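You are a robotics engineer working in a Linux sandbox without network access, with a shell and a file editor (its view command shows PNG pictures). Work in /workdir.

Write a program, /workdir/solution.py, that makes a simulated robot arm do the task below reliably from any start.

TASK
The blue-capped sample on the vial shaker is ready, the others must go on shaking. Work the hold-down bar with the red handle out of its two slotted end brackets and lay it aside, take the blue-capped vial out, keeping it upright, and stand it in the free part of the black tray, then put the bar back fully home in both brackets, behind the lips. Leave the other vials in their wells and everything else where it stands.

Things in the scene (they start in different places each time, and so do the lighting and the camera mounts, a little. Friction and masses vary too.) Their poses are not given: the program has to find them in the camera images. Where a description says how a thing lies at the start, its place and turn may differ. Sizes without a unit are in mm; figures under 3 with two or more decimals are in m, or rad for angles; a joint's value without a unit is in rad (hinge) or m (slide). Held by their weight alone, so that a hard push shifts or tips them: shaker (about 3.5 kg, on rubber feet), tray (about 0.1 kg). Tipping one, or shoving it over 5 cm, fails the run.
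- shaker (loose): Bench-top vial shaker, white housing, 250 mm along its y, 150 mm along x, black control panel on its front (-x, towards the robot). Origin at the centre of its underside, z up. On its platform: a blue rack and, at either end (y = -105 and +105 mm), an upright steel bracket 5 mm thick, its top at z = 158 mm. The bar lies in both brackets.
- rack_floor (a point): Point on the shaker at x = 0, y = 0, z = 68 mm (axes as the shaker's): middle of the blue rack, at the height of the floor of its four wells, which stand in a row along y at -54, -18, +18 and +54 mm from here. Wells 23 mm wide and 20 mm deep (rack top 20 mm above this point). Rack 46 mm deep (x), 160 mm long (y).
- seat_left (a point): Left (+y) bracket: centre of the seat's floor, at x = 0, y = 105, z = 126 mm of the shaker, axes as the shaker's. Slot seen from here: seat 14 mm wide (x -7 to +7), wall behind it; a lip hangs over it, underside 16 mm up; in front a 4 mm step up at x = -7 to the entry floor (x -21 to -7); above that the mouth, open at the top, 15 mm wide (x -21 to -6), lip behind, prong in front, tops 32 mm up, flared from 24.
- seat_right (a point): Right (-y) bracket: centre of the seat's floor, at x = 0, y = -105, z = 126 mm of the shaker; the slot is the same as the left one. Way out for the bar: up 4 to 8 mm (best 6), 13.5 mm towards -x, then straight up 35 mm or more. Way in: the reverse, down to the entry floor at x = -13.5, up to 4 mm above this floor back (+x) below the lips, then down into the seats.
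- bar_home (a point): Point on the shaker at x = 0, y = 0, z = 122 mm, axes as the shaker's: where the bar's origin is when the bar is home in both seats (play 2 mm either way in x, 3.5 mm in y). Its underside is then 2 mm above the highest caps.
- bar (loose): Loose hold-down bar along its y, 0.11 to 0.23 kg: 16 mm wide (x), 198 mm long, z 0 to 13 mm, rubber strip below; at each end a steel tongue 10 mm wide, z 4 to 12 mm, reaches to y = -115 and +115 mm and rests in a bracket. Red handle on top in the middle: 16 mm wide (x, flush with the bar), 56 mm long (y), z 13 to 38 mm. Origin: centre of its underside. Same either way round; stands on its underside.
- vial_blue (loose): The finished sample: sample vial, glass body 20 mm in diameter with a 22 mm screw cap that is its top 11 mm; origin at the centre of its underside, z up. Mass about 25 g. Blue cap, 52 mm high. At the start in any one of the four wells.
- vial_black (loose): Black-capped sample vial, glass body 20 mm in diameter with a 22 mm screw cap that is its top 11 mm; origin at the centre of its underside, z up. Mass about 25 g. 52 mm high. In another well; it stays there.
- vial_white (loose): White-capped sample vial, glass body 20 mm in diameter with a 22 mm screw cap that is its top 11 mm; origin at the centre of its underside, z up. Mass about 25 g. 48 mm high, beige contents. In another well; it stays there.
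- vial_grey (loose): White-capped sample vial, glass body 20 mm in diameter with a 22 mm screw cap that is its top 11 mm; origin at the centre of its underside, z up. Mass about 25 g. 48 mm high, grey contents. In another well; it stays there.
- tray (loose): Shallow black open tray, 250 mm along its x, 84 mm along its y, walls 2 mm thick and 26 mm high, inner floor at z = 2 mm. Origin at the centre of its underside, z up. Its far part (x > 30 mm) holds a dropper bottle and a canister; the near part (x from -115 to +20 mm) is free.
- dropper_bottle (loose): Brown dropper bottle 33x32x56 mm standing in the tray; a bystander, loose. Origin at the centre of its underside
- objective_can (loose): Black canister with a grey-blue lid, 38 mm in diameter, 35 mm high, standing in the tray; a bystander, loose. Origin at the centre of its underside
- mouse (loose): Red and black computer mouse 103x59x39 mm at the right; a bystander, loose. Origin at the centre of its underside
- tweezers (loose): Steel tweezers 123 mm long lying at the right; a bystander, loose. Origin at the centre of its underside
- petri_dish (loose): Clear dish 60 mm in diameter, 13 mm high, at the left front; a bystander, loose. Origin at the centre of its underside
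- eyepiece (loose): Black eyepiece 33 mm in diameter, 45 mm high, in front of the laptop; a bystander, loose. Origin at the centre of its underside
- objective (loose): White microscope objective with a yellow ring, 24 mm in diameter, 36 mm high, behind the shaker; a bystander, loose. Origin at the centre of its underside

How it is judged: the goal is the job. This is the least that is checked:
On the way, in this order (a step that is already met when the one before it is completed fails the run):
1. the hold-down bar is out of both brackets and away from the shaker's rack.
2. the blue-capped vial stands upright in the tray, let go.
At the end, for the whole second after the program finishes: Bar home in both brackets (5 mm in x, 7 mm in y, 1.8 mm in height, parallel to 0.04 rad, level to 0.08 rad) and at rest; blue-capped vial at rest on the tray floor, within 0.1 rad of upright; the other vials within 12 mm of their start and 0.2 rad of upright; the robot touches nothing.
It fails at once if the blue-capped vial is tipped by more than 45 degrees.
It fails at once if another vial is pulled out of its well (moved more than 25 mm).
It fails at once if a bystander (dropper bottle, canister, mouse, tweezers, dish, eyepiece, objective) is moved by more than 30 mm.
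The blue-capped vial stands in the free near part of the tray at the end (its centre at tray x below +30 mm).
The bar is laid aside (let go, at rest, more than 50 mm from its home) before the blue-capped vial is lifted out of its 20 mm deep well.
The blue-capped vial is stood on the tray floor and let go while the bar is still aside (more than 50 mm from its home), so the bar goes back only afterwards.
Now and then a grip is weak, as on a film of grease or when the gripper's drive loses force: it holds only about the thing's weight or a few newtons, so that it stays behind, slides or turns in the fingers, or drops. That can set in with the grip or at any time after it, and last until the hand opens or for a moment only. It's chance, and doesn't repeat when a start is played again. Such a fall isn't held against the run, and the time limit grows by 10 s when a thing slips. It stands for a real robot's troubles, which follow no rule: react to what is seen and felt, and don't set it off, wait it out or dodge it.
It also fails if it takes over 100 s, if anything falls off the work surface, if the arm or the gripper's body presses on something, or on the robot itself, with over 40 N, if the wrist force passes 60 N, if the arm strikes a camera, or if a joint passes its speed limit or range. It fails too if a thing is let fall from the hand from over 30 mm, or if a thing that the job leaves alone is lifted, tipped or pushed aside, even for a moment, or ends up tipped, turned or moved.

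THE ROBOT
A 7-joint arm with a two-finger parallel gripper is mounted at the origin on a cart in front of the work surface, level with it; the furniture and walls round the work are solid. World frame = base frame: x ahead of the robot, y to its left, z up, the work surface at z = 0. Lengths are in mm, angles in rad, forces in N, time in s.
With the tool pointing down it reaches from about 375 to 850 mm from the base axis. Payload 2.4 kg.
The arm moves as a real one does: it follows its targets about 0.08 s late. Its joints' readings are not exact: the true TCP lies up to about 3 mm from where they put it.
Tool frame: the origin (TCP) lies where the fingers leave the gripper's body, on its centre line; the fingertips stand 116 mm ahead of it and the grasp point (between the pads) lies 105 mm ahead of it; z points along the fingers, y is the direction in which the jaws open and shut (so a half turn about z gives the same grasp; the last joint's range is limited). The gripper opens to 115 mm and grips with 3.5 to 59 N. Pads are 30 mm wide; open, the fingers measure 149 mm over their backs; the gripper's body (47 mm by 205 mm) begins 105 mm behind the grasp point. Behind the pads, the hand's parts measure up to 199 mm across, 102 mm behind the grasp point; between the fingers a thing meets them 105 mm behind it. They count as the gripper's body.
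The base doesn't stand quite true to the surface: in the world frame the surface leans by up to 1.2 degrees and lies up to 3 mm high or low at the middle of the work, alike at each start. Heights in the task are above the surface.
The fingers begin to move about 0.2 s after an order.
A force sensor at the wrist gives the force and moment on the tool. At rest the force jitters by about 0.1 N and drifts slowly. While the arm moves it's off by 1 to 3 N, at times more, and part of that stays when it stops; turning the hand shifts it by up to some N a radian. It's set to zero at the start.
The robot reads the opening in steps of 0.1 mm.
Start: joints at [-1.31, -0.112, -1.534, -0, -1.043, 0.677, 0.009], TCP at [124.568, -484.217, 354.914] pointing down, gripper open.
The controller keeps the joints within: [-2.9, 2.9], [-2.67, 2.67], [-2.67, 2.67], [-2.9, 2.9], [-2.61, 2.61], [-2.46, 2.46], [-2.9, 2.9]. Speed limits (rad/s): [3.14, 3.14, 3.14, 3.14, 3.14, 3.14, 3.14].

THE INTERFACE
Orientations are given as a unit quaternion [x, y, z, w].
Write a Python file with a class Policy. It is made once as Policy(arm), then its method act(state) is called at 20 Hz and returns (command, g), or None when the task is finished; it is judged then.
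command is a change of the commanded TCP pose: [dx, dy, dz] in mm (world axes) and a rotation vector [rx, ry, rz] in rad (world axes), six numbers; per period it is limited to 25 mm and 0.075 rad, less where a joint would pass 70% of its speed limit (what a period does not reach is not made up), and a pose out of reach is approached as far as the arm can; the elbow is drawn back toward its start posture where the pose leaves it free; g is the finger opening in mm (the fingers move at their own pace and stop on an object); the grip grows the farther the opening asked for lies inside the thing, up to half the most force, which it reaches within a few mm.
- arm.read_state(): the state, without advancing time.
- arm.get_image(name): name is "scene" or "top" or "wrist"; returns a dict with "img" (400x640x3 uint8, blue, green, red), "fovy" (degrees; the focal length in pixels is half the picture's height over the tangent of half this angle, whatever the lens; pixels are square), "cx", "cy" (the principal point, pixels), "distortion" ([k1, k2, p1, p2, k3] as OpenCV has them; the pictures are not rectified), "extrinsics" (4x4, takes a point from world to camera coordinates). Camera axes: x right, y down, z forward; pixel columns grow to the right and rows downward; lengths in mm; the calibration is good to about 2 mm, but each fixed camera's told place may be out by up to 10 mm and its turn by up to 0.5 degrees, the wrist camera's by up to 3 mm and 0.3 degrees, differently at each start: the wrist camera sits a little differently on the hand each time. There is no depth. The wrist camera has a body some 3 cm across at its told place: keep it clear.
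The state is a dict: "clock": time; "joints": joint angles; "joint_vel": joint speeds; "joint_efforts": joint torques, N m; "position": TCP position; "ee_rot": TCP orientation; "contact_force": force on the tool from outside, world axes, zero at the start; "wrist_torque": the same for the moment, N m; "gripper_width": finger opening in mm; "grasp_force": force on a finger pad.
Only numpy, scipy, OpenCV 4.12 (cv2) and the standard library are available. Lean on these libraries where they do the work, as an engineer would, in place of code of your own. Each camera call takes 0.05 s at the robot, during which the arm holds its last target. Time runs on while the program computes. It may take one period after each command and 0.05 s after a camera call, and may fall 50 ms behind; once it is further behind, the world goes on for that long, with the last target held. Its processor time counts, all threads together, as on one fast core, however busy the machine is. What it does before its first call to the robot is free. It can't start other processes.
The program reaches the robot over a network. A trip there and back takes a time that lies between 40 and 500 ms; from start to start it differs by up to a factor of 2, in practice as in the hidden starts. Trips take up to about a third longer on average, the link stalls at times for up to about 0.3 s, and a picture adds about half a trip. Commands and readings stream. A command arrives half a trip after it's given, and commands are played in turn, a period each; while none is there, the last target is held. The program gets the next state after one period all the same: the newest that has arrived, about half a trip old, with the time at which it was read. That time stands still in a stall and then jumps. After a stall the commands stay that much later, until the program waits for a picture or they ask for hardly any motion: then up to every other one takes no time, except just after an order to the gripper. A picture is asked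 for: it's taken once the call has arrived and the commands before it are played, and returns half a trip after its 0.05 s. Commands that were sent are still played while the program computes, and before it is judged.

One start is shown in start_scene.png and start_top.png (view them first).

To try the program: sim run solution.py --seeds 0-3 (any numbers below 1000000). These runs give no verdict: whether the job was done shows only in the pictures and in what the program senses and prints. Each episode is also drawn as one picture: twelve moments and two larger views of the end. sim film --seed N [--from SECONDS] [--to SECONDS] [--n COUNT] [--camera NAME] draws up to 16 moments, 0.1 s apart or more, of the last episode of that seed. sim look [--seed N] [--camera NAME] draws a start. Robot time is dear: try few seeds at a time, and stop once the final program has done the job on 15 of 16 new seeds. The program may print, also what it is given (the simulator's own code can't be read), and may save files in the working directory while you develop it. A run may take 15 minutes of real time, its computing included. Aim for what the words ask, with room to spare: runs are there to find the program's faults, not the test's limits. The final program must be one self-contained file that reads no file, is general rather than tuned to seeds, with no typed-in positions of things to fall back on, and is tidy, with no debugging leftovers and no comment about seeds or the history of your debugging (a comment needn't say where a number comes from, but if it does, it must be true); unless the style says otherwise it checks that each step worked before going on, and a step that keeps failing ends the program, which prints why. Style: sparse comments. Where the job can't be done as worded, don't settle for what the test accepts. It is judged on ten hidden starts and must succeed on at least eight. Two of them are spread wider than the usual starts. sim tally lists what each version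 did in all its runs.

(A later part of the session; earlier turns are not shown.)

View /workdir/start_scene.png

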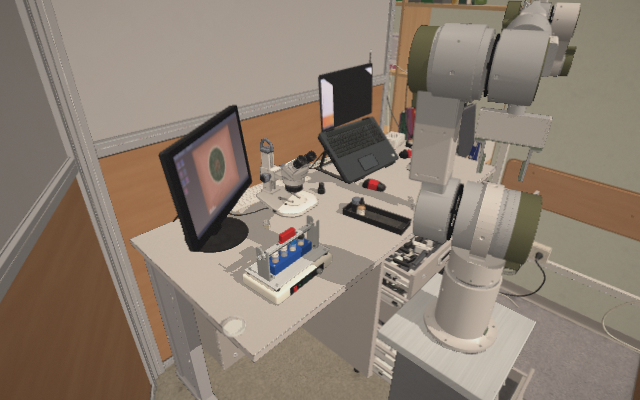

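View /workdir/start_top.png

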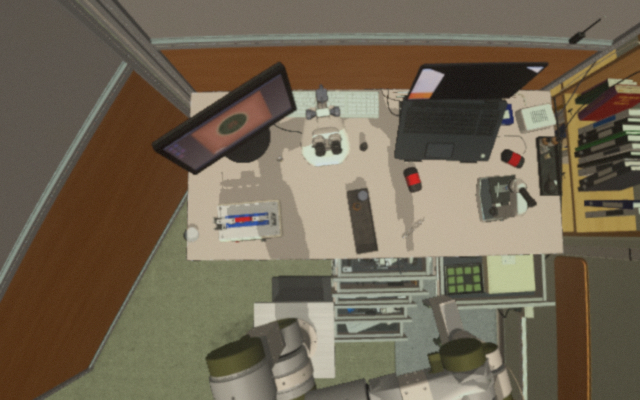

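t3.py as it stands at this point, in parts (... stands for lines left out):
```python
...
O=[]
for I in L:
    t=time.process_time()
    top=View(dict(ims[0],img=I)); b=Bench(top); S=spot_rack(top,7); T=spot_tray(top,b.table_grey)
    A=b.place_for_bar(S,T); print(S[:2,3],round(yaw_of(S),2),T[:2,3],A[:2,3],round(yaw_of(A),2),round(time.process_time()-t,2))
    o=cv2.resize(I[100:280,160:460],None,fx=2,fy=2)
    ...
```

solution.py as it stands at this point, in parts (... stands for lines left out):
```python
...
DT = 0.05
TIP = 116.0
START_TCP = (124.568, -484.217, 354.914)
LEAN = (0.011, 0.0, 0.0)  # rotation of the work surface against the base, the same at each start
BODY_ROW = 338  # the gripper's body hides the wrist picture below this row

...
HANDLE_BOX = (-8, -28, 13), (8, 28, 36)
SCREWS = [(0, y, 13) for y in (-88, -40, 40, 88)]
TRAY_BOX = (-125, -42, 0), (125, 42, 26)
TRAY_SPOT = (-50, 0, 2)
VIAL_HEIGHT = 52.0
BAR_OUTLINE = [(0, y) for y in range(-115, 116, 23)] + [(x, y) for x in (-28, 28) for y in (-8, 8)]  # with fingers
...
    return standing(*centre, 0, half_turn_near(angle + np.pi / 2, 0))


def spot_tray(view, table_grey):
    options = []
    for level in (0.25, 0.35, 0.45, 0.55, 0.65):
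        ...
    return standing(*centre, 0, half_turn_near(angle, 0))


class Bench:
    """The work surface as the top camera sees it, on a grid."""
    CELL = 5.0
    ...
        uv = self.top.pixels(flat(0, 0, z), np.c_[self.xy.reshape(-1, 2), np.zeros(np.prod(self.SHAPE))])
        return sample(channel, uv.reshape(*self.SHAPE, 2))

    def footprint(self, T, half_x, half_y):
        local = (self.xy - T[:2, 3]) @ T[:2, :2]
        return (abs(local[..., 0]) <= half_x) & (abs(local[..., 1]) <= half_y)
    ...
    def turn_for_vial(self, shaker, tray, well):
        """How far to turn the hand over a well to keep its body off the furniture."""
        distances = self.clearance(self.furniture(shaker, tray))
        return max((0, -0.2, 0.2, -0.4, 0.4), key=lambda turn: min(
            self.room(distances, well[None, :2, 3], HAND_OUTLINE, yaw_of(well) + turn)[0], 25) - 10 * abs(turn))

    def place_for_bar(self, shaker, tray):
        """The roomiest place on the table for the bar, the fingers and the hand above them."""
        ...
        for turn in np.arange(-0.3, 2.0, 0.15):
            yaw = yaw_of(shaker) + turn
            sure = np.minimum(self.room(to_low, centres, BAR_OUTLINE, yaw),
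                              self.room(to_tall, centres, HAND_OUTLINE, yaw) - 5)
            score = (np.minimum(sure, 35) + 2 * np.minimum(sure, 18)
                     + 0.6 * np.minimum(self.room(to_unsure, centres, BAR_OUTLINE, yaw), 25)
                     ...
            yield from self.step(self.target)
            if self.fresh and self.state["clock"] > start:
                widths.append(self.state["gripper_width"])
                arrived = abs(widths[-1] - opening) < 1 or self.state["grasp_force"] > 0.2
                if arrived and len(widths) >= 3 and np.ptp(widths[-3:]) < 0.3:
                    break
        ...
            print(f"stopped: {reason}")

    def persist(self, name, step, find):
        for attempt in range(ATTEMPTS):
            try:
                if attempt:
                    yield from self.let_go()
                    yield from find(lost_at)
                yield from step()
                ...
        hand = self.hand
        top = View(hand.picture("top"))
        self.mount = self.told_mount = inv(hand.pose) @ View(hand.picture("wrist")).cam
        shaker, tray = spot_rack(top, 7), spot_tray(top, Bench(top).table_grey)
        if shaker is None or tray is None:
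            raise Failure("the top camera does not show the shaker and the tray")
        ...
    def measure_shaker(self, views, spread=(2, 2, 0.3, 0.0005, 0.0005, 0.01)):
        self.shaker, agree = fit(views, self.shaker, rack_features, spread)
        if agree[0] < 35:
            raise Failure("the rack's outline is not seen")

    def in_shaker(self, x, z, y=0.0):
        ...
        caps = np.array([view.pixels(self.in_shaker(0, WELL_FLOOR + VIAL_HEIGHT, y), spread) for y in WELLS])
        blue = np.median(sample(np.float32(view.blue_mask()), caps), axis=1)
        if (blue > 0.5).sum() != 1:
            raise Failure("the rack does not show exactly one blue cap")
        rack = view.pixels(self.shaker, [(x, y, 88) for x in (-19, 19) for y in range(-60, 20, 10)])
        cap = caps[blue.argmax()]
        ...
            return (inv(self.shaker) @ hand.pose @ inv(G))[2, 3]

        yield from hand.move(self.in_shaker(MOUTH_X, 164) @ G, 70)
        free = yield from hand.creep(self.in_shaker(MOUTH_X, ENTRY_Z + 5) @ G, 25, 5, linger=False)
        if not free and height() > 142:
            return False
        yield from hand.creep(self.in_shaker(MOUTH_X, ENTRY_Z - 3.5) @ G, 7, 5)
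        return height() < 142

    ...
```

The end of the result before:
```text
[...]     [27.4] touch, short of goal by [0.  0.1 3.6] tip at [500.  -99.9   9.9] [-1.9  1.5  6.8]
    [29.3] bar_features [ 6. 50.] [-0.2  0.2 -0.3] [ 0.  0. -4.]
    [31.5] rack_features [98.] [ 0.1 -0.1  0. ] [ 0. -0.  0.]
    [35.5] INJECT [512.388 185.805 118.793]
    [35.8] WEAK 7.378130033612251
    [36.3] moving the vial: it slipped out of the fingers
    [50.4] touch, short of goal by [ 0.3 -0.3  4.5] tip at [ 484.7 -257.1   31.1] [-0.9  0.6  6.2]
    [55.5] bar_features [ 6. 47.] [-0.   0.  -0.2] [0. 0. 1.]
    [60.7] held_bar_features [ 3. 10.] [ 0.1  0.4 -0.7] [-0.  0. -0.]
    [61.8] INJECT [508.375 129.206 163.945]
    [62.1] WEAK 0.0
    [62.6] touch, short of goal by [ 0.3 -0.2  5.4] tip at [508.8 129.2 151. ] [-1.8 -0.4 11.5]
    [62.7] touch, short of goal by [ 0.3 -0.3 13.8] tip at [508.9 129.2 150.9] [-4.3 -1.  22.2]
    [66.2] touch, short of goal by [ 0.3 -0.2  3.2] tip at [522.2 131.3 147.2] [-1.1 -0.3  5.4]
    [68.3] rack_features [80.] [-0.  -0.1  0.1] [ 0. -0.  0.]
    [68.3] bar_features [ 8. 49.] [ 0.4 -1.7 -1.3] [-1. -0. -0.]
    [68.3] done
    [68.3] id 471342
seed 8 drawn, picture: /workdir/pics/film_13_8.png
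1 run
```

```bash
cd /workdir; python3 - <<'E'
h=open('head.py').read()
old=h[h.index("def spot_tray"):h.index("class Bench")]
h=h.replace(old,"")
h=h.replace('''    def footprint(self''','''    def spot_tray(self):
        """Rough tray pose: the best match of a dark rectangle in a bright frame."""
        dark = 1 - np.clip(self.layer(self.top.grey, 20) / self.table_grey, 0.25, 0.75)
        offsets = self.CELL * (np.moveaxis(np.indices((61, 61)), 0, -1) - 30)
        options = []
        for yaw in np.arange(-0.9, 0.91, 0.04):
            outside = (abs(offsets @ flat(0, 0, 0, yaw)[:2, :2]) - TRAY_BOX[1][:2]).max(-1)
            inside, frame = outside < 0, (outside > 0) & (outside < 15)
            match = cv2.filter2D(dark, -1, np.float32(inside / inside.sum() - frame / frame.sum()))
            match[self.xy[..., 0] < 380] = 0
            options.append((match.max(), self.xy.reshape(-1, 2)[match.argmax()], yaw))
        match, centre, yaw = max(options, key=lambda o: o[0])
        return standing(*centre, 0, yaw) if match > 0.15 else None

    def footprint(self''')
h=h.replace("TRAY_SPOT = (-50","TRAY_SPOT = (-60")
h=h.replace("LEAN = (0.011, 0.0, 0.0)  # rotation of the work surface against the base, the same at each start","LEAN = (0.011, 0.0, 0.0)  # the work surface's fixed tilt against the base, measured by touch")
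h=h.replace('''        return max((0, -0.2, 0.2, -0.4, 0.4), key=lambda turn: min(
            self.room(distances, well[None, :2, 3], HAND_OUTLINE, yaw_of(well) + turn)[0], 25) - 10 * abs(turn))
''','''        least_yaw = np.arctan2(well[1, 3], well[0, 3]) - 1.2  # near the last joint's limit

        def score(turn):
            room = self.room(distances, well[None, :2, 3], HAND_OUTLINE, yaw_of(well) + turn)[0]
            return min(room, 25) - 10 * abs(turn)

        return max((t for t in (0, -0.2, 0.2, -0.4, 0.4) if t >= 0 or yaw_of(well) + t > least_yaw), key=score)
''')
h=h.replace("self.room(to_tall, centres, HAND_OUTLINE, yaw) - 5)","self.room(to_tall, centres, HAND_OUTLINE + BAR_OUTLINE, yaw) - 5)")
open('head.py','w').write(h)
t=open('tail.py').read()
t=t.replace("spot_tray(top, Bench(top).table_grey)","Bench(top).spot_tray()")
t=t.replace('''        free = yield from hand.creep(self.in_shaker(MOUTH_X, ENTRY_Z + 5) @ G, 25, 5, linger=False)
        if not free and height() > 142:
            return False
''','''        if not (yield from hand.creep(self.in_shaker(MOUTH_X, ENTRY_Z + 5) @ G, 22, 5, linger=False)):
            yield from hand.settle(patience=0.1)
            if height() > 142 or norm(hand.force) > 8:
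                return height() < 142
''')
t=t.replace('''arrived = abs(widths[-1] - opening) < 1 or self.state["grasp_force"] > 0.2''','''gap = widths[-1] - opening
                arrived = abs(gap) < 1 or (gap > 0 and self.state["grasp_force"] > 0.2)''')
t=t.replace('raise Failure("the rack\'s outline','raise Retry("the rack\'s outline').replace('raise Failure("the rack does not show','raise Retry("the rack does not show')
t=t.replace('''        for attempt in range(ATTEMPTS):
            try:
                if attempt:
''','''        lost_at = None
        for _ in range(ATTEMPTS):
            try:
                if lost_at is not None:
''')
open('tail.py','w').write(t)
E
cat head.py tail.py > solution.py; for s in 20 21 22 23 24 25 26 27 28 29 30 31 32 33 34 35 36 37; do sim look --seed $s --camera top; done | tail -1; ls pics | grep look | wc -l
sed -i 's/T=spot_tray(top,b.table_grey)/T=b.spot_tray()/; /^M=inv/,$d; s/^L=.*/import glob,os; L=[cv2.imread(f) for f in sorted(glob.glob("pics\/look*"),key=os.path.getmtime)[-18:]]/' t3.py; python3 t3.py; python3 -m pyflakes solution.py; awk 'length>120' solution.py; cat solution.py
```

View /workdir/m.png

```text
picture: /workdir/pics/look_36.png
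36
[459.994  98.002] 0.04 [ 570. -350.] [ 560. -130.] -0.26 0.17
[558.845 127.179] -0.27 [ 505. -245.] [560. -90.] 0.93 0.18
[497.124 166.772] 0.08 [ 570. -330.] [ 530. -110.] 0.08 0.21
[581.543 115.26 ] -0.25 [ 545. -235.] [410. -40.] -0.25 0.18
[480.549 191.91 ] 0.0 [ 500. -265.] [490. -80.] 0.3 0.14
[562.342  75.205] -0.1 [ 540. -320.] [ 590. -220.] 1.7 0.16
[507.389 218.62 ] 0.14 [ 535. -210.] [520. -20.] 0.89 0.15
[531.419 172.451] -0.13 [ 490. -150.] [560. -40.] 1.07 0.15
[513.691 151.963] -0.25 [ 490. -330.] [ 500. -130.] -0.25 0.16
[505.453 105.309] -0.14 [ 535. -200.] [550. -90.] 1.21 0.15
[559.771 133.404] 0.03 [ 550. -255.] [ 570. -100.] 0.93 0.15
[580.457 127.654] -0.0 [ 515. -210.] [420. -30.] -0.15 0.16
[515.602 129.063] -0.1 [ 485. -365.] [ 500. -150.] -0.1 0.15
[568.628 175.107] -0.14 [ 540. -390.] [ 540. -110.] -0.14 0.16
[534.616 181.489] 0.12 [ 530. -120.] [590. -30.] 1.17 0.15
[568.708 269.059] 0.27 [ 560. -240.] [560.  10.] 0.72 0.15
[449.574  46.98 ] -0.05 [ 515. -365.] [ 530. -170.] -0.35 0.15
[545.292 250.213] 0.11 [ 480. -345.] [510. -50.] 0.11 0.15
"""Take the blue-capped vial from the shaker to the tray and put the hold-down bar back.

Lengths are in mm. Poses are 4x4 matrices in the frame of the arm's own readings.
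"""
import cv2
import numpy as np
from numpy.linalg import inv, norm
from scipy.optimize import least_squares
from scipy.spatial.transform import Rotation

DT = 0.05
TIP = 116.0
START_TCP = (124.568, -484.217, 354.914)
LEAN = (0.011, 0.0, 0.0)  # the work surface's fixed tilt against the base, measured by touch
BODY_ROW = 338  # the gripper's body hides the wrist picture below this row

RACK_BOX = (-23, -80, 60), (23, 80, 88)
WELLS = (-54, -18, 18, 54)
WELL_FLOOR = 68.0
PLATFORM_Z = 62.0
HOME_Z = 122.0
ENTRY_Z = 126.0
MOUTH_X = -13.5
CARRY_Z = 184.0
HANDLE_BOX = (-8, -28, 13), (8, 28, 36)
SCREWS = [(0, y, 13) for y in (-88, -40, 40, 88)]
TRAY_BOX = (-125, -42, 0), (125, 42, 26)
TRAY_SPOT = (-60, 0, 2)
VIAL_HEIGHT = 52.0
BAR_OUTLINE = [(0, y) for y in range(-115, 116, 23)] + [(x, y) for x in (-28, 28) for y in (-8, 8)]  # with fingers
HAND_OUTLINE = [(x, y) for x in range(-102, 103, 34) for y in (-24, 24)] + [(0, -90)]  # with camera

BAR_GRIP_Z = 8.0  # fingertip height above the thing's underside
VIAL_GRIP_Z = 28.0
CLEAR_Z = 180.0  # fingertips this high pass over everything in the work area
MID_YAW = 0.9  # the last joint allows a quarter turn either way from this hand yaw
PICK_TILT = 0.66  # of the hand, to pick up a lying vial
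ATTEMPTS = 4


class Failure(Exception):
    """The job cannot go on."""


class Retry(Exception):
    """This attempt at a step went wrong."""


# ---------------------------------------------------------------- geometry

def pose(xyz=(0, 0, 0), rotvec=(0, 0, 0)):
    T = np.eye(4)
    T[:3, :3] = cv2.Rodrigues(np.array(rotvec, float))[0]
    T[:3, 3] = xyz
    return T


def flat(x, y, z, yaw=0.0):
    return pose((x, y, z), (0, 0, yaw))


def standing(x, y, z, yaw=0.0):
    """A pose square to the work surface."""
    return pose((x, y, z), LEAN) @ flat(0, 0, 0, yaw)


def apply(T, points):
    return np.asarray(points, float) @ T[:3, :3].T + T[:3, 3]


def on_surface(shaker, xy, yaw):
    """The pose at xy on the surface that the shaker stands on."""
    z = shaker[2, 3] - (xy[:2] - shaker[:2, 3]) @ shaker[:2, 2]
    return standing(xy[0], xy[1], z, yaw)


def rotvec_of(T):
    return Rotation.from_matrix(T[:3, :3]).as_rotvec()


def yaw_of(T):
    return np.arctan2(T[1, 0], T[0, 0])


def raised(T, dz):
    return pose((0, 0, dz)) @ T


def grip(tip_z):
    """Tool pose in a thing's frame: pointing down, jaws along the thing's x."""
    return np.array([[0, 1, 0, 0], [1, 0, 0, 0], [0, 0, -1, tip_z + TIP], [0, 0, 0, 1]], float)


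def hand_yaw(T):
    """Heading of the jaws, unwrapped over the last joint's range."""
    return (np.arctan2(T[1, 1], T[0, 1]) + 1.8) % (2 * np.pi) - 1.8


def tip_of(T):
    return apply(T, (0, 0, TIP))


def tool_pose(state):
    return pose(state["position"], Rotation.from_quat(state["ee_rot"]).as_rotvec())


def rectangle(points):
    """Centre, direction of the long side, length and width of the tightest rectangle."""
    centre, (a, b), angle = cv2.minAreaRect(np.float32(points[:, :2]))
    angle = np.radians(angle) + (np.pi / 2 if b > a else 0)
    return np.array(centre), angle, max(a, b), min(a, b)


def half_turn_near(angle, near):
    return near + (angle - near + np.pi / 2) % np.pi - np.pi / 2


# ---------------------------------------------------------------- pictures

class View:
    def __init__(self, shot):
        img = shot["img"].astype(np.float32)
        self.f = img.shape[0] / 2 / np.tan(np.radians(shot["fovy"]) / 2)
        self.K = np.array([[self.f, 0, shot["cx"]], [0, self.f, shot["cy"]], [0, 0, 1]])
        self.dist = np.asarray(shot["distortion"], float)
        self.cam = inv(shot["extrinsics"])
        self.tool = None
        b, g, r = cv2.split(cv2.GaussianBlur(img, (0, 0), 0.7))
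        self.blue, self.red, self.grey = b - r, r - (b + g) / 2, (b + g + r) / 3
        self.cyan = (g - r) / np.maximum(b - r, 1)

    def pixels(self, T, points):
        """Where points of a thing at pose T appear."""
        local = apply(inv(self.cam) @ T, points).reshape(-1, 3)
        return cv2.projectPoints(local, np.zeros(3), np.zeros(3), self.K, self.dist)[0][:, 0]

    def rays(self, uv):
        return cv2.undistortPoints(np.array(uv, float).reshape(-1, 1, 2), self.K, self.dist)[:, 0]

    def on_plane(self, uv, z):
        d = np.c_[self.rays(uv), np.ones(len(uv))] @ self.cam[:3, :3].T
        return self.cam[:3, 3] + d * (z - self.cam[2, 3]) / d[:, 2:]

    def blue_mask(self):
        return self.blue > 0.4 * self.grey + 10

    def red_mask(self):
        return self.red > 0.7 * self.grey + 10

    def cap_mask(self, least_cyan):
        mask = np.uint8(self.blue_mask() & (self.cyan > least_cyan))
        return cv2.morphologyEx(mask, cv2.MORPH_OPEN, np.ones((3, 3)))

    def blobs(self, mask, z, bridge=1, least=12):
        """Each patch of the mask as points on the plane at height z."""
        mask = mask.astype(np.uint8)
        if self.tool is not None:
            mask[BODY_ROW:] = 0
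        joined = cv2.dilate(mask, np.ones((bridge, bridge), np.uint8))
        count, labels, stats, _ = cv2.connectedComponentsWithStats(joined)
        labels *= mask
        patches = (cv2.findNonZero(np.uint8(labels == i))
                   for i in range(1, count) if stats[i, cv2.CC_STAT_AREA] >= least)
        return [self.on_plane(uv[:, 0], z) for uv in patches if len(uv) >= least]


def sample(channel, uv):
    return cv2.remap(channel, np.float32(uv), None, cv2.INTER_LINEAR, borderMode=cv2.BORDER_REPLICATE)


def in_sight(uv, margin):
    u, v = np.transpose(uv)
    return (u > margin) & (u < 639 - margin) & (v > margin) & (v < BODY_ROW - margin)


def find_edges(view, T, channel, segments, reach):
    """Model points, measured rays and normals where the channel falls across the segments."""
    points, ahead = [], []
    for a, b in np.array(segments, float):
        length = norm(b - a)
        points.append(np.linspace(a, b, int(np.clip(length / 2, 2, 30))))
        ahead.append(points[-1] + (b - a) / length)
    points = np.vstack(points)
    uv = view.pixels(T, points)
    along = view.pixels(T, np.vstack(ahead)) - uv
    normal = along[:, ::-1] * [1, -1] / norm(along, axis=1, keepdims=True)
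    steps = np.arange(-reach - 1, reach + 1.1, 0.5)
    profile = sample(channel, uv[:, None] + steps[:, None] * normal[:, None])
    drop = profile[:, :-4] - profile[:, 4:]
    best = drop.argmax(1)
    k, rows = np.clip(best, 1, drop.shape[1] - 2), np.arange(len(uv))
    a, b, c = drop[rows, k - 1], drop[rows, k], drop[rows, k + 1]
    offset = steps[k + 2] + 0.25 * (a - c) / np.minimum(a - 2 * b + c, -1e-6)
    good = (k == best) & (b > 8) & in_sight(uv, 2)
    return points[good], view.rays(uv + offset[:, None] * normal)[good], normal[good]


def find_outline(view, T, channel, box, reach):
    corners = np.array(np.meshgrid(*np.transpose(box)), float).reshape(3, -1).T
    hull = corners[cv2.convexHull(np.float32(view.pixels(T, corners)), returnPoints=False)[:, 0]]
    segments = []
    for a, b in zip(hull, np.roll(hull, -1, 0)):
        if a[2] == b[2]:
            trim = 4 * (b - a) / norm(b - a)
            segments.append((a + trim, b - trim))
    return find_edges(view, T, channel, segments, reach)


def find_screws(view, T, reach, screws=SCREWS):
    """The bar's dark screw heads, each as two measurements like those of find_edges."""
    points, seen = [], []
    for point, uv in zip(screws, view.pixels(T, screws)):
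        if not in_sight(uv, 5):
            continue
        r = 2.5 * view.f / norm(apply(T, point) - view.cam[:3, 3])
        half = int(reach + 2 * r + 2)
        window = cv2.getRectSubPix(view.grey, (2 * half + 1,) * 2, tuple(uv))
        disc = cv2.getStructuringElement(cv2.MORPH_ELLIPSE, (2 * int(r + 2) + 1,) * 2)
        around = cv2.morphologyEx(window, cv2.MORPH_CLOSE, disc)
        dark = cv2.GaussianBlur(1 - window / (around + 1), (0, 0), r / 3)
        y, x = np.mgrid[-half:half + 1, -half:half + 1]
        peak = np.argmax(dark * (np.hypot(x, y) <= reach))
        if dark.flat[peak] > 0.3:
            weight = np.maximum(dark - dark.flat[peak] / 2, 0)
            weight *= np.hypot(x - x.flat[peak], y - y.flat[peak]) < 1.5 * r
            points.append(point)
            seen.append(uv + [np.average(x, weights=weight), np.average(y, weights=weight)])
    if not points:
        return np.empty((0, 3)), np.empty((0, 2)), np.empty((0, 2))
    return np.repeat(points, 2, 0), np.repeat(view.rays(seen), 2, 0), np.tile(np.eye(2), (len(seen), 1))


def misfit(view, camera_from_thing, found):
    points, rays, normal = found
    local = apply(camera_from_thing, points)
    return ((local[:, :2] / local[:, 2:] - rays) * normal).sum(1) * view.f


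def softened(errors, scale=0.5):
    """Residuals whose squares grow only linearly for outliers."""
    return errors * np.sqrt(2 / (1 + np.sqrt(1 + (errors / scale) ** 2)))


def fit(views, guess, features, spread, reaches=(8, 4, 3)):
    """Refine a pose against the pictures; also returns how many measurements of each kind agree.

    features(view, pose, reach) gives (measurements, weight, is_outline) triples. Blur shrinks
    an outline by a fraction of a pixel, which is fitted along with the pose.
    """
    scale = np.r_[spread, 0.7]
    x = np.zeros(7)

    def moved(x):
        return guess @ pose(*(x * scale)[:6].reshape(2, 3))

    def errors(x):
        T = moved(x)
        return [misfit(view, back @ T, found) - is_outline * (0.4 + x[6] * scale[6])
                for view, back, (found, _, is_outline) in seen]

    def residuals(x):
        return np.concatenate([softened(e) * item[2][1] for e, item in zip(errors(x), seen)] + [0.5 * x])

    for reach in reaches:
        seen = [(view, inv(view.cam), item) for view in views for item in features(view, moved(x), reach)]
        x = least_squares(residuals, x, max_nfev=10, ftol=1e-3).x
    agree = np.array([(abs(e) < 1.5).sum() for e in errors(x)])
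    return moved(x), agree.reshape(len(views), -1).mean(0)


def rack_features(view, T, reach):
    return [(find_outline(view, T, view.blue, RACK_BOX, reach), 1.0, True)]


def tray_features(view, T, reach):
    return [(find_outline(view, T, -40 * np.log(view.grey + 15), TRAY_BOX, reach), 1.0, True)]


def bar_features(view, T, reach):
    return [(find_screws(view, T, reach + 2), 2.0, False),
            (find_outline(view, T, view.red, HANDLE_BOX, reach), 0.2, True)]


def held_bar_features(view, T, reach):
    ends = [((5, -32, 13), (-5, -32, 13)), ((-5, 26, 36), (5, 26, 36))]  # the handle's foot and top
    redness = 50 * view.red / (view.grey + 10)
    return [(find_screws(view, T, reach, SCREWS[:2]), 0.7, False),
            (find_edges(view, T, redness, ends, 2 * reach), 0.7, False)]


def triangulate(views, masks):
    """Patches seen in both views: their middles in space, and their points at that height."""
    eyes = [view.cam[:3, 3] for view in views]
    found = []
    for first in views[0].blobs(masks[0], 0, least=40):
        for second in views[1].blobs(masks[1], 0, least=40):
            rays = first.mean(0) - eyes[0], second.mean(0) - eyes[1]
            (s, t), *_ = np.linalg.lstsq(np.c_[rays[0], -rays[1]], eyes[1] - eyes[0], rcond=None)
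            a, b = eyes[0] + s * rays[0], eyes[1] + t * rays[1]
            if norm(a - b) < 5 and -10 < a[2] < 220 and 0.5 < len(first) / len(second) < 2:
                found.append(((a + b) / 2, eyes[0] + s * (first - eyes[0])))
    return found


def vial_heading(views, cap):
    """Direction from a lying vial's foot to its cap, by the edges of its body."""
    def contrast(view, T, side):
        strips = [(-s, side * r, 0) for r in (7.5, 10, 12.5) for s in range(9, 45, 2)]
        uv = view.pixels(T, strips).reshape(3, -1, 2)
        total = 0
        for channel in (view.grey, view.blue):
            inner, edge, outer = sample(channel, uv) / (sample(view.grey, uv).mean(0) + 20)
            total += np.minimum(abs(inner - edge) + abs(edge - outer), 0.25)
        return np.mean(np.sqrt(total))

    def score(heading):
        T = flat(*cap, heading)
        return sum(contrast(view, T, 1) * contrast(view, T, -1) for view in views)

    return max(np.arange(0, 2 * np.pi, 0.04), key=score)


def calibrate_mount(views, told):
    """The wrist camera's pose on the hand, from the outline of the open pads."""
    scale = np.array([2, 2, 2, 0.004, 0.004, 0.004])
    x = np.zeros(6)

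    def mount(x):
        return told @ pose(*(x * scale).reshape(2, 3))

    def residuals(x):
        back = inv(mount(x))
        return np.concatenate([softened(misfit(v, back, found)) for v, found in seen] + [0.7 * x])

    for reach in (8, 3):
        seen = []
        for view in views:
            view.cam, w = view.tool @ mount(x), view.opening / 2
            pads = [((-14, w + 8, TIP), (-14, w + 1, TIP)), ((14, w, 110), (14, w, 60)),
                    ((-14, -w - 1, TIP), (-14, -w - 8, TIP)), ((14, -w, 60), (14, -w, 110))]
            seen.append((view, find_edges(view, view.tool, -view.grey, pads, reach)))
        x = least_squares(residuals, x, max_nfev=10, ftol=1e-3).x
    for view in views:
        view.cam = view.tool @ mount(x)
    return mount(x)


def within_reach(xy):
    return 360 < norm(xy[:2]) < 850 and xy[0] > 300


def spot_rack(view, bridge, near=None):
    """Rough shaker pose from the blue patch of the rack's size."""
    options = []
    for points in view.blobs(view.blue_mask(), 88, bridge):
        centre, angle, length, width = rectangle(points)
        if within_reach(centre) and (near is None or norm(centre - near[:2, 3]) < 50):
            options.append((abs(length - 160) + 2 * abs(width - 46), centre, angle))
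    if not options or min(o[0] for o in options) > 70:
< truncated lines 380-644 >
...lf.persist("putting the bar back", self.put_bar_back, self.find_bar)
            print("done")
        except (Failure, Retry) as reason:
            print(f"stopped: {reason}")

    def persist(self, name, step, find):
        lost_at = None
        for _ in range(ATTEMPTS):
            try:
                if lost_at is not None:
                    yield from self.let_go()
                    yield from find(lost_at)
                yield from step()
                return
            except Retry as reason:
                print(f"{name}: {reason}")
                lost_at = tip_of(self.hand.pose)
        yield from self.let_go()
        raise Failure(f"{name} failed {ATTEMPTS} times")

    def let_go(self):
        hand = self.hand
        yield from hand.fingers(max(hand.opening, hand.state["gripper_width"] + 14))
        yield from hand.move(hand.target @ flat(0, 0, -35), 100)
        yield from hand.move(clear_of_all(hand.target))

    # looking

    def look(self):
        view = View(self.hand.picture("wrist"))
        view.tool = view.cam @ inv(self.told_mount)
        view.cam = view.tool @ self.mount
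        view.opening = self.hand.state["gripper_width"]
        return view

    def look_from(self, T):
        yield from self.hand.hop(T, within=2)
        return self.look()

    def search(self, near, locate, name):
        """Take pairs of wrist pictures, first where the thing was lost, until it is located."""
        self.hand.opening = 115
        yaw = np.clip(hand_yaw(self.hand.target), -0.5, 1.6)
        between = (self.shaker[:3, 3] + self.tray[:3, 3]) / 2
        for x, y, _ in (near, between, self.shaker[:3, 3], self.tray[:3, 3]):
            views = []
            for dx, dy in ((0, -10), (-30, 50)):
                views.append((yield from self.look_from(flat(x + dx, y + dy, 0, yaw) @ grip(215))))
            found = locate(views)
            if found is not None:
                return found
        raise Failure(f"{name} is not found in a pose it can be picked up from")

    def survey(self):
        hand = self.hand
        top = View(hand.picture("top"))
        self.mount = self.told_mount = inv(hand.pose) @ View(hand.picture("wrist")).cam
        shaker, tray = spot_rack(top, 7), Bench(top).spot_tray()
        if shaker is None or tray is None:
            raise Failure("the top camera does not show the shaker and the tray")
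        views = []
        for T in (tray @ flat(-25, 25, 0) @ grip(215), shaker @ flat(0, -30, 0) @ grip(195),
                  shaker @ flat(-10, 25, 0) @ grip(195)):
            views.append((yield from self.look_from(T)))
        self.mount = calibrate_mount(views, self.told_mount)
        self.shaker = spot_rack(views[2], 35, shaker)
        if self.shaker is None:
            raise Failure("the wrist camera does not show the rack")
        self.measure_shaker(views[1:], (8, 8, 6, 0.001, 0.001, 0.04))
        self.bar, agree = fit(views[1:], self.in_shaker(0, HOME_Z), bar_features, (2, 3, 0.5, 0.001, 0.001, 0.02))
        if agree[0] < 4:
            raise Failure("the bar is not seen in its brackets")
        self.measure_tray(views[0], tray)
        top.cam[:2, 3] += (self.shaker - shaker + self.tray - tray)[:2, 3] / 2
        self.bench = Bench(top)
        self.aside = self.bench.place_for_bar(self.shaker, self.tray)

    def measure_tray(self, view, rough):
        options = []
        for x, y in ((0, 0), (0, 14), (0, -14), (14, 0), (-14, 0), (12, 12), (-12, 12), (12, -12), (-12, -12)):
            guess = on_surface(self.shaker, apply(rough, (x, y, 0)), yaw_of(rough))
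            options.append(fit([view], guess, tray_features, (10, 10, 0.1, 0.001, 0.001, 0.04), (16, 8, 3)))
            if options[-1][1][0] > 80:
                break
        self.tray, agree = max(options, key=lambda o: o[1][0])
        if agree[0] < 55:
            raise Failure("the wrist camera does not show the tray")

    def measure_shaker(self, views, spread=(2, 2, 0.3, 0.0005, 0.0005, 0.01)):
        self.shaker, agree = fit(views, self.shaker, rack_features, spread)
        if agree[0] < 35:
            raise Retry("the rack's outline is not seen")

    def in_shaker(self, x, z, y=0.0):
        return self.shaker @ flat(x, y, z)

    def bar_in_hand(self):
        """The tool's pose in the frame of the bar it holds."""
        view = self.look()
        for slid in (0, 12, 24):
            guess = view.tool @ inv(grip(BAR_GRIP_Z + slid))
            bar, agree = fit([view], guess, held_bar_features, (0.5, 4, 8, 0.001, 0.001, 0.003), (6, 3))
            if agree[0] >= 1 and agree[1] >= 7:
                _, y, z = (inv(guess) @ bar)[:3, 3]
                return flat(0, -y, -z) @ grip(BAR_GRIP_Z + slid)
        return None

    def find_bar(self, near):
        self.bar = yield from self.search(near, self.locate_bar, "the bar")

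    @staticmethod
    def locate_bar(views):
        for middle, points in triangulate(views, [view.red_mask() for view in views]):
            _, angle, length, width = rectangle(points)
            if not (40 < length < 85 and width < 40):
                continue
            yaw = half_turn_near(angle + np.pi / 2, MID_YAW)
            for pitch in (0, -0.2, 0.2, -0.4, 0.4):
                guess = standing(*middle, yaw) @ pose(rotvec=(pitch, 0, 0)) @ flat(0, 0, -25)
                bar, agree = fit(views, guess, bar_features, (4, 4, 6, 0.08, 0.02, 0.08))
                if agree[0] >= 4.5 and agree[1] >= 25:
                    return bar
        return None

    def find_vial_in_rack(self):
        self.hand.opening = 80
        view = yield from self.look_from(self.in_shaker(0, 0, 10) @ grip(CLEAR_Z))
        self.measure_shaker([view])
        spread = [(x, y, 0) for x in (-4, 0, 4) for y in (-4, 0, 4)]
        caps = np.array([view.pixels(self.in_shaker(0, WELL_FLOOR + VIAL_HEIGHT, y), spread) for y in WELLS])
        blue = np.median(sample(np.float32(view.blue_mask()), caps), axis=1)
        if (blue > 0.5).sum() != 1:
            raise Retry("the rack does not show exactly one blue cap")
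        rack = view.pixels(self.shaker, [(x, y, 88) for x in (-19, 19) for y in range(-60, 20, 10)])
        cap = caps[blue.argmax()]
        self.cap_cyan = (np.median(sample(view.cyan, rack[None])) + np.median(sample(view.cyan, cap[None]))) / 2
        self.vial = self.in_well(WELLS[blue.argmax()])

    def in_well(self, y):
        well = self.in_shaker(0, WELL_FLOOR, y)
        return well @ flat(0, 0, 0, self.bench.turn_for_vial(self.shaker, self.tray, well))

    def find_vial(self, near):
        if self.vial is not None:
            self.vial = yield from self.search(near, self.locate_vial, "the blue-capped vial")

    def locate_vial(self, views):
        for cap, points in triangulate(views, [view.cap_mask(self.cap_cyan) for view in views]):
            if not (within_reach(cap) and 12 < rectangle(points)[2] < 34):
                continue
            x, y, z = apply(inv(self.shaker), cap)
            if abs(x) < 8 and abs(y) < 62 and 108 < z < 128:
                return self.in_well(min(WELLS, key=lambda well: abs(well - y)))
            floor = PLATFORM_Z if abs(x) < 75 and abs(y) < 125 and z > PLATFORM_Z else 2 * self.in_tray(cap)
            below = raised(on_surface(self.shaker, cap, yaw_of(self.shaker)), floor)
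            if z - floor > 35:
                return below
            axis_z = below[2, 3] + 11 if z - floor < 18 else cap[2] - 2
            heading = vial_heading(views, (*cap[:2], axis_z))
            yaw = half_turn_near(heading + np.pi / 2, MID_YAW)
            roll = np.sign(np.sin(yaw - heading)) * np.pi / 2
            return standing(*cap[:2], axis_z, yaw) @ pose(rotvec=(roll, 0, 0)) @ flat(0, 0, 6 - VIAL_HEIGHT)
        return None

    def in_tray(self, point):
        x, y, _ = apply(inv(self.tray), point)
        return abs(x) < 123 and abs(y) < 40

    # the bar

    def in_brackets(self, bar):
        T = inv(self.shaker) @ bar
        return abs(T[0, 3] + 7) < 15 and abs(T[1, 3]) < 10 and 115 < T[2, 3] < 145

    def is_home(self, bar):
        ends = apply(inv(self.shaker) @ bar, [(0, -105, 0), (0, 105, 0)])
        return abs(ends[:, 0]).max() < 3 and abs(ends[:, 1].mean()) < 5 and -4 < ends[:, 2].mean() - HOME_Z < 1.8

    def pick_up_bar(self):
        hand, G = self.hand, grip(BAR_GRIP_Z)
        hand.opening = 38
        yield from hand.hop(self.bar @ flat(0, 0, 36) @ G, within=2)
        self.bar, agree = fit([self.look()], self.bar, bar_features, (2, 2, 0.3, 0.0005, 0.0005, 0.02))
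        if agree[0] < 2:
            raise Retry("the bar is not where it was seen")
        yield from hand.arrive(self.bar @ G, 80)
        yield from hand.grasp(16)
        if self.in_brackets(self.bar):
            yield from self.unhook_bar()
        else:
            yield from hand.move(raised(hand.target, max(CARRY_Z - self.bar[2, 3] + self.shaker[2, 3], 25)), 200)

    def unhook_bar(self):
        hand, before = self.hand, self.hand.pose
        x, y, z = (inv(self.shaker) @ self.bar)[:3, 3]
        rest = HOME_Z if x > -3 else z
        G = grip((inv(self.shaker) @ before @ inv(grip(0)))[2, 3] - rest)

        def at(x, z):
            return self.in_shaker(x, z, y) @ G

        yield from hand.move(at(x, ENTRY_Z + 2), 25)
        yield from hand.settle(0.8)
        held = self.bar_in_hand()
        if held is None or held[2, 3] > G[2, 3] + 3 or hand.weak:
            yield from hand.creep(before, 15, 4)
            raise Retry("the grip does not lift the bar")
        # The elbow sticks as it reverses, which makes the hand rise: aim low.
        yield from hand.step(at(x, ENTRY_Z + 0.6))
        if not (yield from hand.creep(at(MOUTH_X, ENTRY_Z + 1.2), 12, 5, aside=20)):
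            yield from hand.creep(at(x, ENTRY_Z + 2), 12, 5, aside=20)
            yield from hand.creep(before, 15, 4)
            raise Retry("the bar caught on its way out of the seats")
        if hand.weak or not (yield from hand.creep(at(MOUTH_X, ENTRY_Z + 20), 25, 8, linger=False)):
            yield from hand.creep(at(MOUTH_X, ENTRY_Z - 1), 15, 4)
            raise Retry("the bar did not come up through the mouths")
        yield from hand.move(at(MOUTH_X, CARRY_Z), 90)

    def put_bar_on_table(self):
        hand, G = self.hand, grip(BAR_GRIP_Z)
        yield from hand.move(raised(self.aside, CARRY_Z) @ G)
        yield from hand.set_down(self.aside @ G, 4)
        yield from hand.fingers(38)
        yield from hand.arrive(raised(self.aside, 36) @ G, 120, within=3)
        self.bar, agree = fit([self.look()], self.aside, bar_features, (2, 4, 1, 0.0005, 0.0005, 0.02))
        if agree[0] < 3:
            raise Retry("the bar is not standing where it was put")

    def lay_bar_aside(self):
        if (inv(self.shaker) @ self.bar)[2, 3] < 5:
            return
        yield from self.pick_up_bar()
        yield from self.put_bar_on_table()

    def put_bar_back(self):
        if self.is_home(self.bar):
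            return
        hand = self.hand
        yield from self.pick_up_bar()
        yield from hand.arrive(self.in_shaker(MOUTH_X, CARRY_Z) @ grip(BAR_GRIP_Z), within=1.2)
        G = self.bar_in_hand()
        if G is None or not (yield from self.enter_mouths(G)):
            yield from hand.move(self.in_shaker(MOUTH_X, CARRY_Z) @ grip(BAR_GRIP_Z), 90)
            yield from self.put_bar_on_table()
            raise Retry("the bar did not go into the mouths")
        yield from self.seat_bar()
        yield from hand.fingers(38)
        yield from hand.move(raised(hand.target, 40), 120)
        hand.opening = 80
        view = yield from self.look_from(self.in_shaker(0, 0, 10) @ grip(CLEAR_Z))
        self.measure_shaker([view])
        self.bar, agree = fit([view], self.in_shaker(0, HOME_Z), bar_features, (5, 3, 2, 0.003, 0.001, 0.03))
        if agree[0] < 4 or not self.is_home(self.bar):
            raise Retry("the bar is not home")

    def enter_mouths(self, G):
        """Lower the bar to the entry floors, which also levels it in the fingers."""
        hand = self.hand

        def height():
            return (inv(self.shaker) @ hand.pose @ inv(G))[2, 3]

        yield from hand.move(self.in_shaker(MOUTH_X, 164) @ G, 70)
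        if not (yield from hand.creep(self.in_shaker(MOUTH_X, ENTRY_Z + 5) @ G, 22, 5, linger=False)):
            yield from hand.settle(patience=0.1)
            if height() > 142 or norm(hand.force) > 8:
                return height() < 142
        yield from hand.creep(self.in_shaker(MOUTH_X, ENTRY_Z - 3.5) @ G, 7, 5)
        return height() < 142

    def seat_bar(self):
        hand = self.hand
        _, y, entry = (inv(self.shaker) @ hand.target @ inv(grip(0)))[:3, 3]

        def at(x, dz):
            return self.in_shaker(x, entry + dz, y) @ grip(0)

        def offset():
            return tip_of(inv(self.in_shaker(0, entry, y)) @ hand.pose)

        yield from hand.move(at(MOUTH_X, 2.8), 25)
        yield from hand.settle(1.0, 0.3)
        if not (yield from hand.creep(at(0, 2.3), 11, 5, aside=20)) and offset()[0] < -2:
            yield from hand.creep(at(MOUTH_X, 2.3), 15, 5, aside=20)
            yield from hand.creep(at(MOUTH_X, -1), 10, 3)
            raise Retry("the bar caught on its way under the lips")
        if not (yield from hand.creep(at(0, -7), 9, 3.5)) and offset()[2] > -2:
            yield from hand.creep(at(2.5, 0), 6, 4)
            yield from hand.creep(at(1, -7), 9, 3.5)

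    # the vial

    def move_vial(self):
        hand = self.hand
        if self.vial is None:
            yield from self.find_vial_in_rack()
        G, spot, carry_z = grip(VIAL_GRIP_Z), self.tray @ pose(TRAY_SPOT), CARRY_Z
        if self.vial[2, 2] < 0.5:
            # Lean over the cap to pick it up, and away from the shaker to stand it.
            side = np.sign(self.vial[2, 1])
            G = pose((0, 0, 33), (side * (PICK_TILT - np.pi / 2), 0, 0)) @ grip(0)
            spot = spot @ flat(0, 0, 0, np.pi * (side > 0))
            carry_z += 35
        elif self.in_tray(self.vial[:3, 3]) and apply(inv(self.tray), self.vial[:3, 3])[0] < 15:
            return
        hand.opening = 35
        yield from hand.hop(raised(self.vial, 32) @ G, within=1.5)
        yield from hand.arrive(self.vial @ G, 60)
        yield from hand.grasp(21)
        yield from hand.move(raised(self.vial, 22) @ G, 60)
        yield from hand.move(raised(self.vial, carry_z + self.shaker[2, 3] - self.vial[2, 3]) @ G, 200)
        yield from hand.move(raised(spot, carry_z) @ G)
        yield from hand.set_down(spot @ G, 2.5)
        yield from hand.fingers(44)
        yield from hand.arrive(raised(spot, 40) @ G, 120, within=3)
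        view = self.look()
        caps = view.blobs(view.cap_mask(self.cap_cyan), spot[2, 3] + VIAL_HEIGHT - 3, least=100)
        if not any(norm(cap.mean(0)[:2] - spot[:2, 3]) < 9 for cap in caps):
            raise Retry("the vial is not standing where it was put")
```

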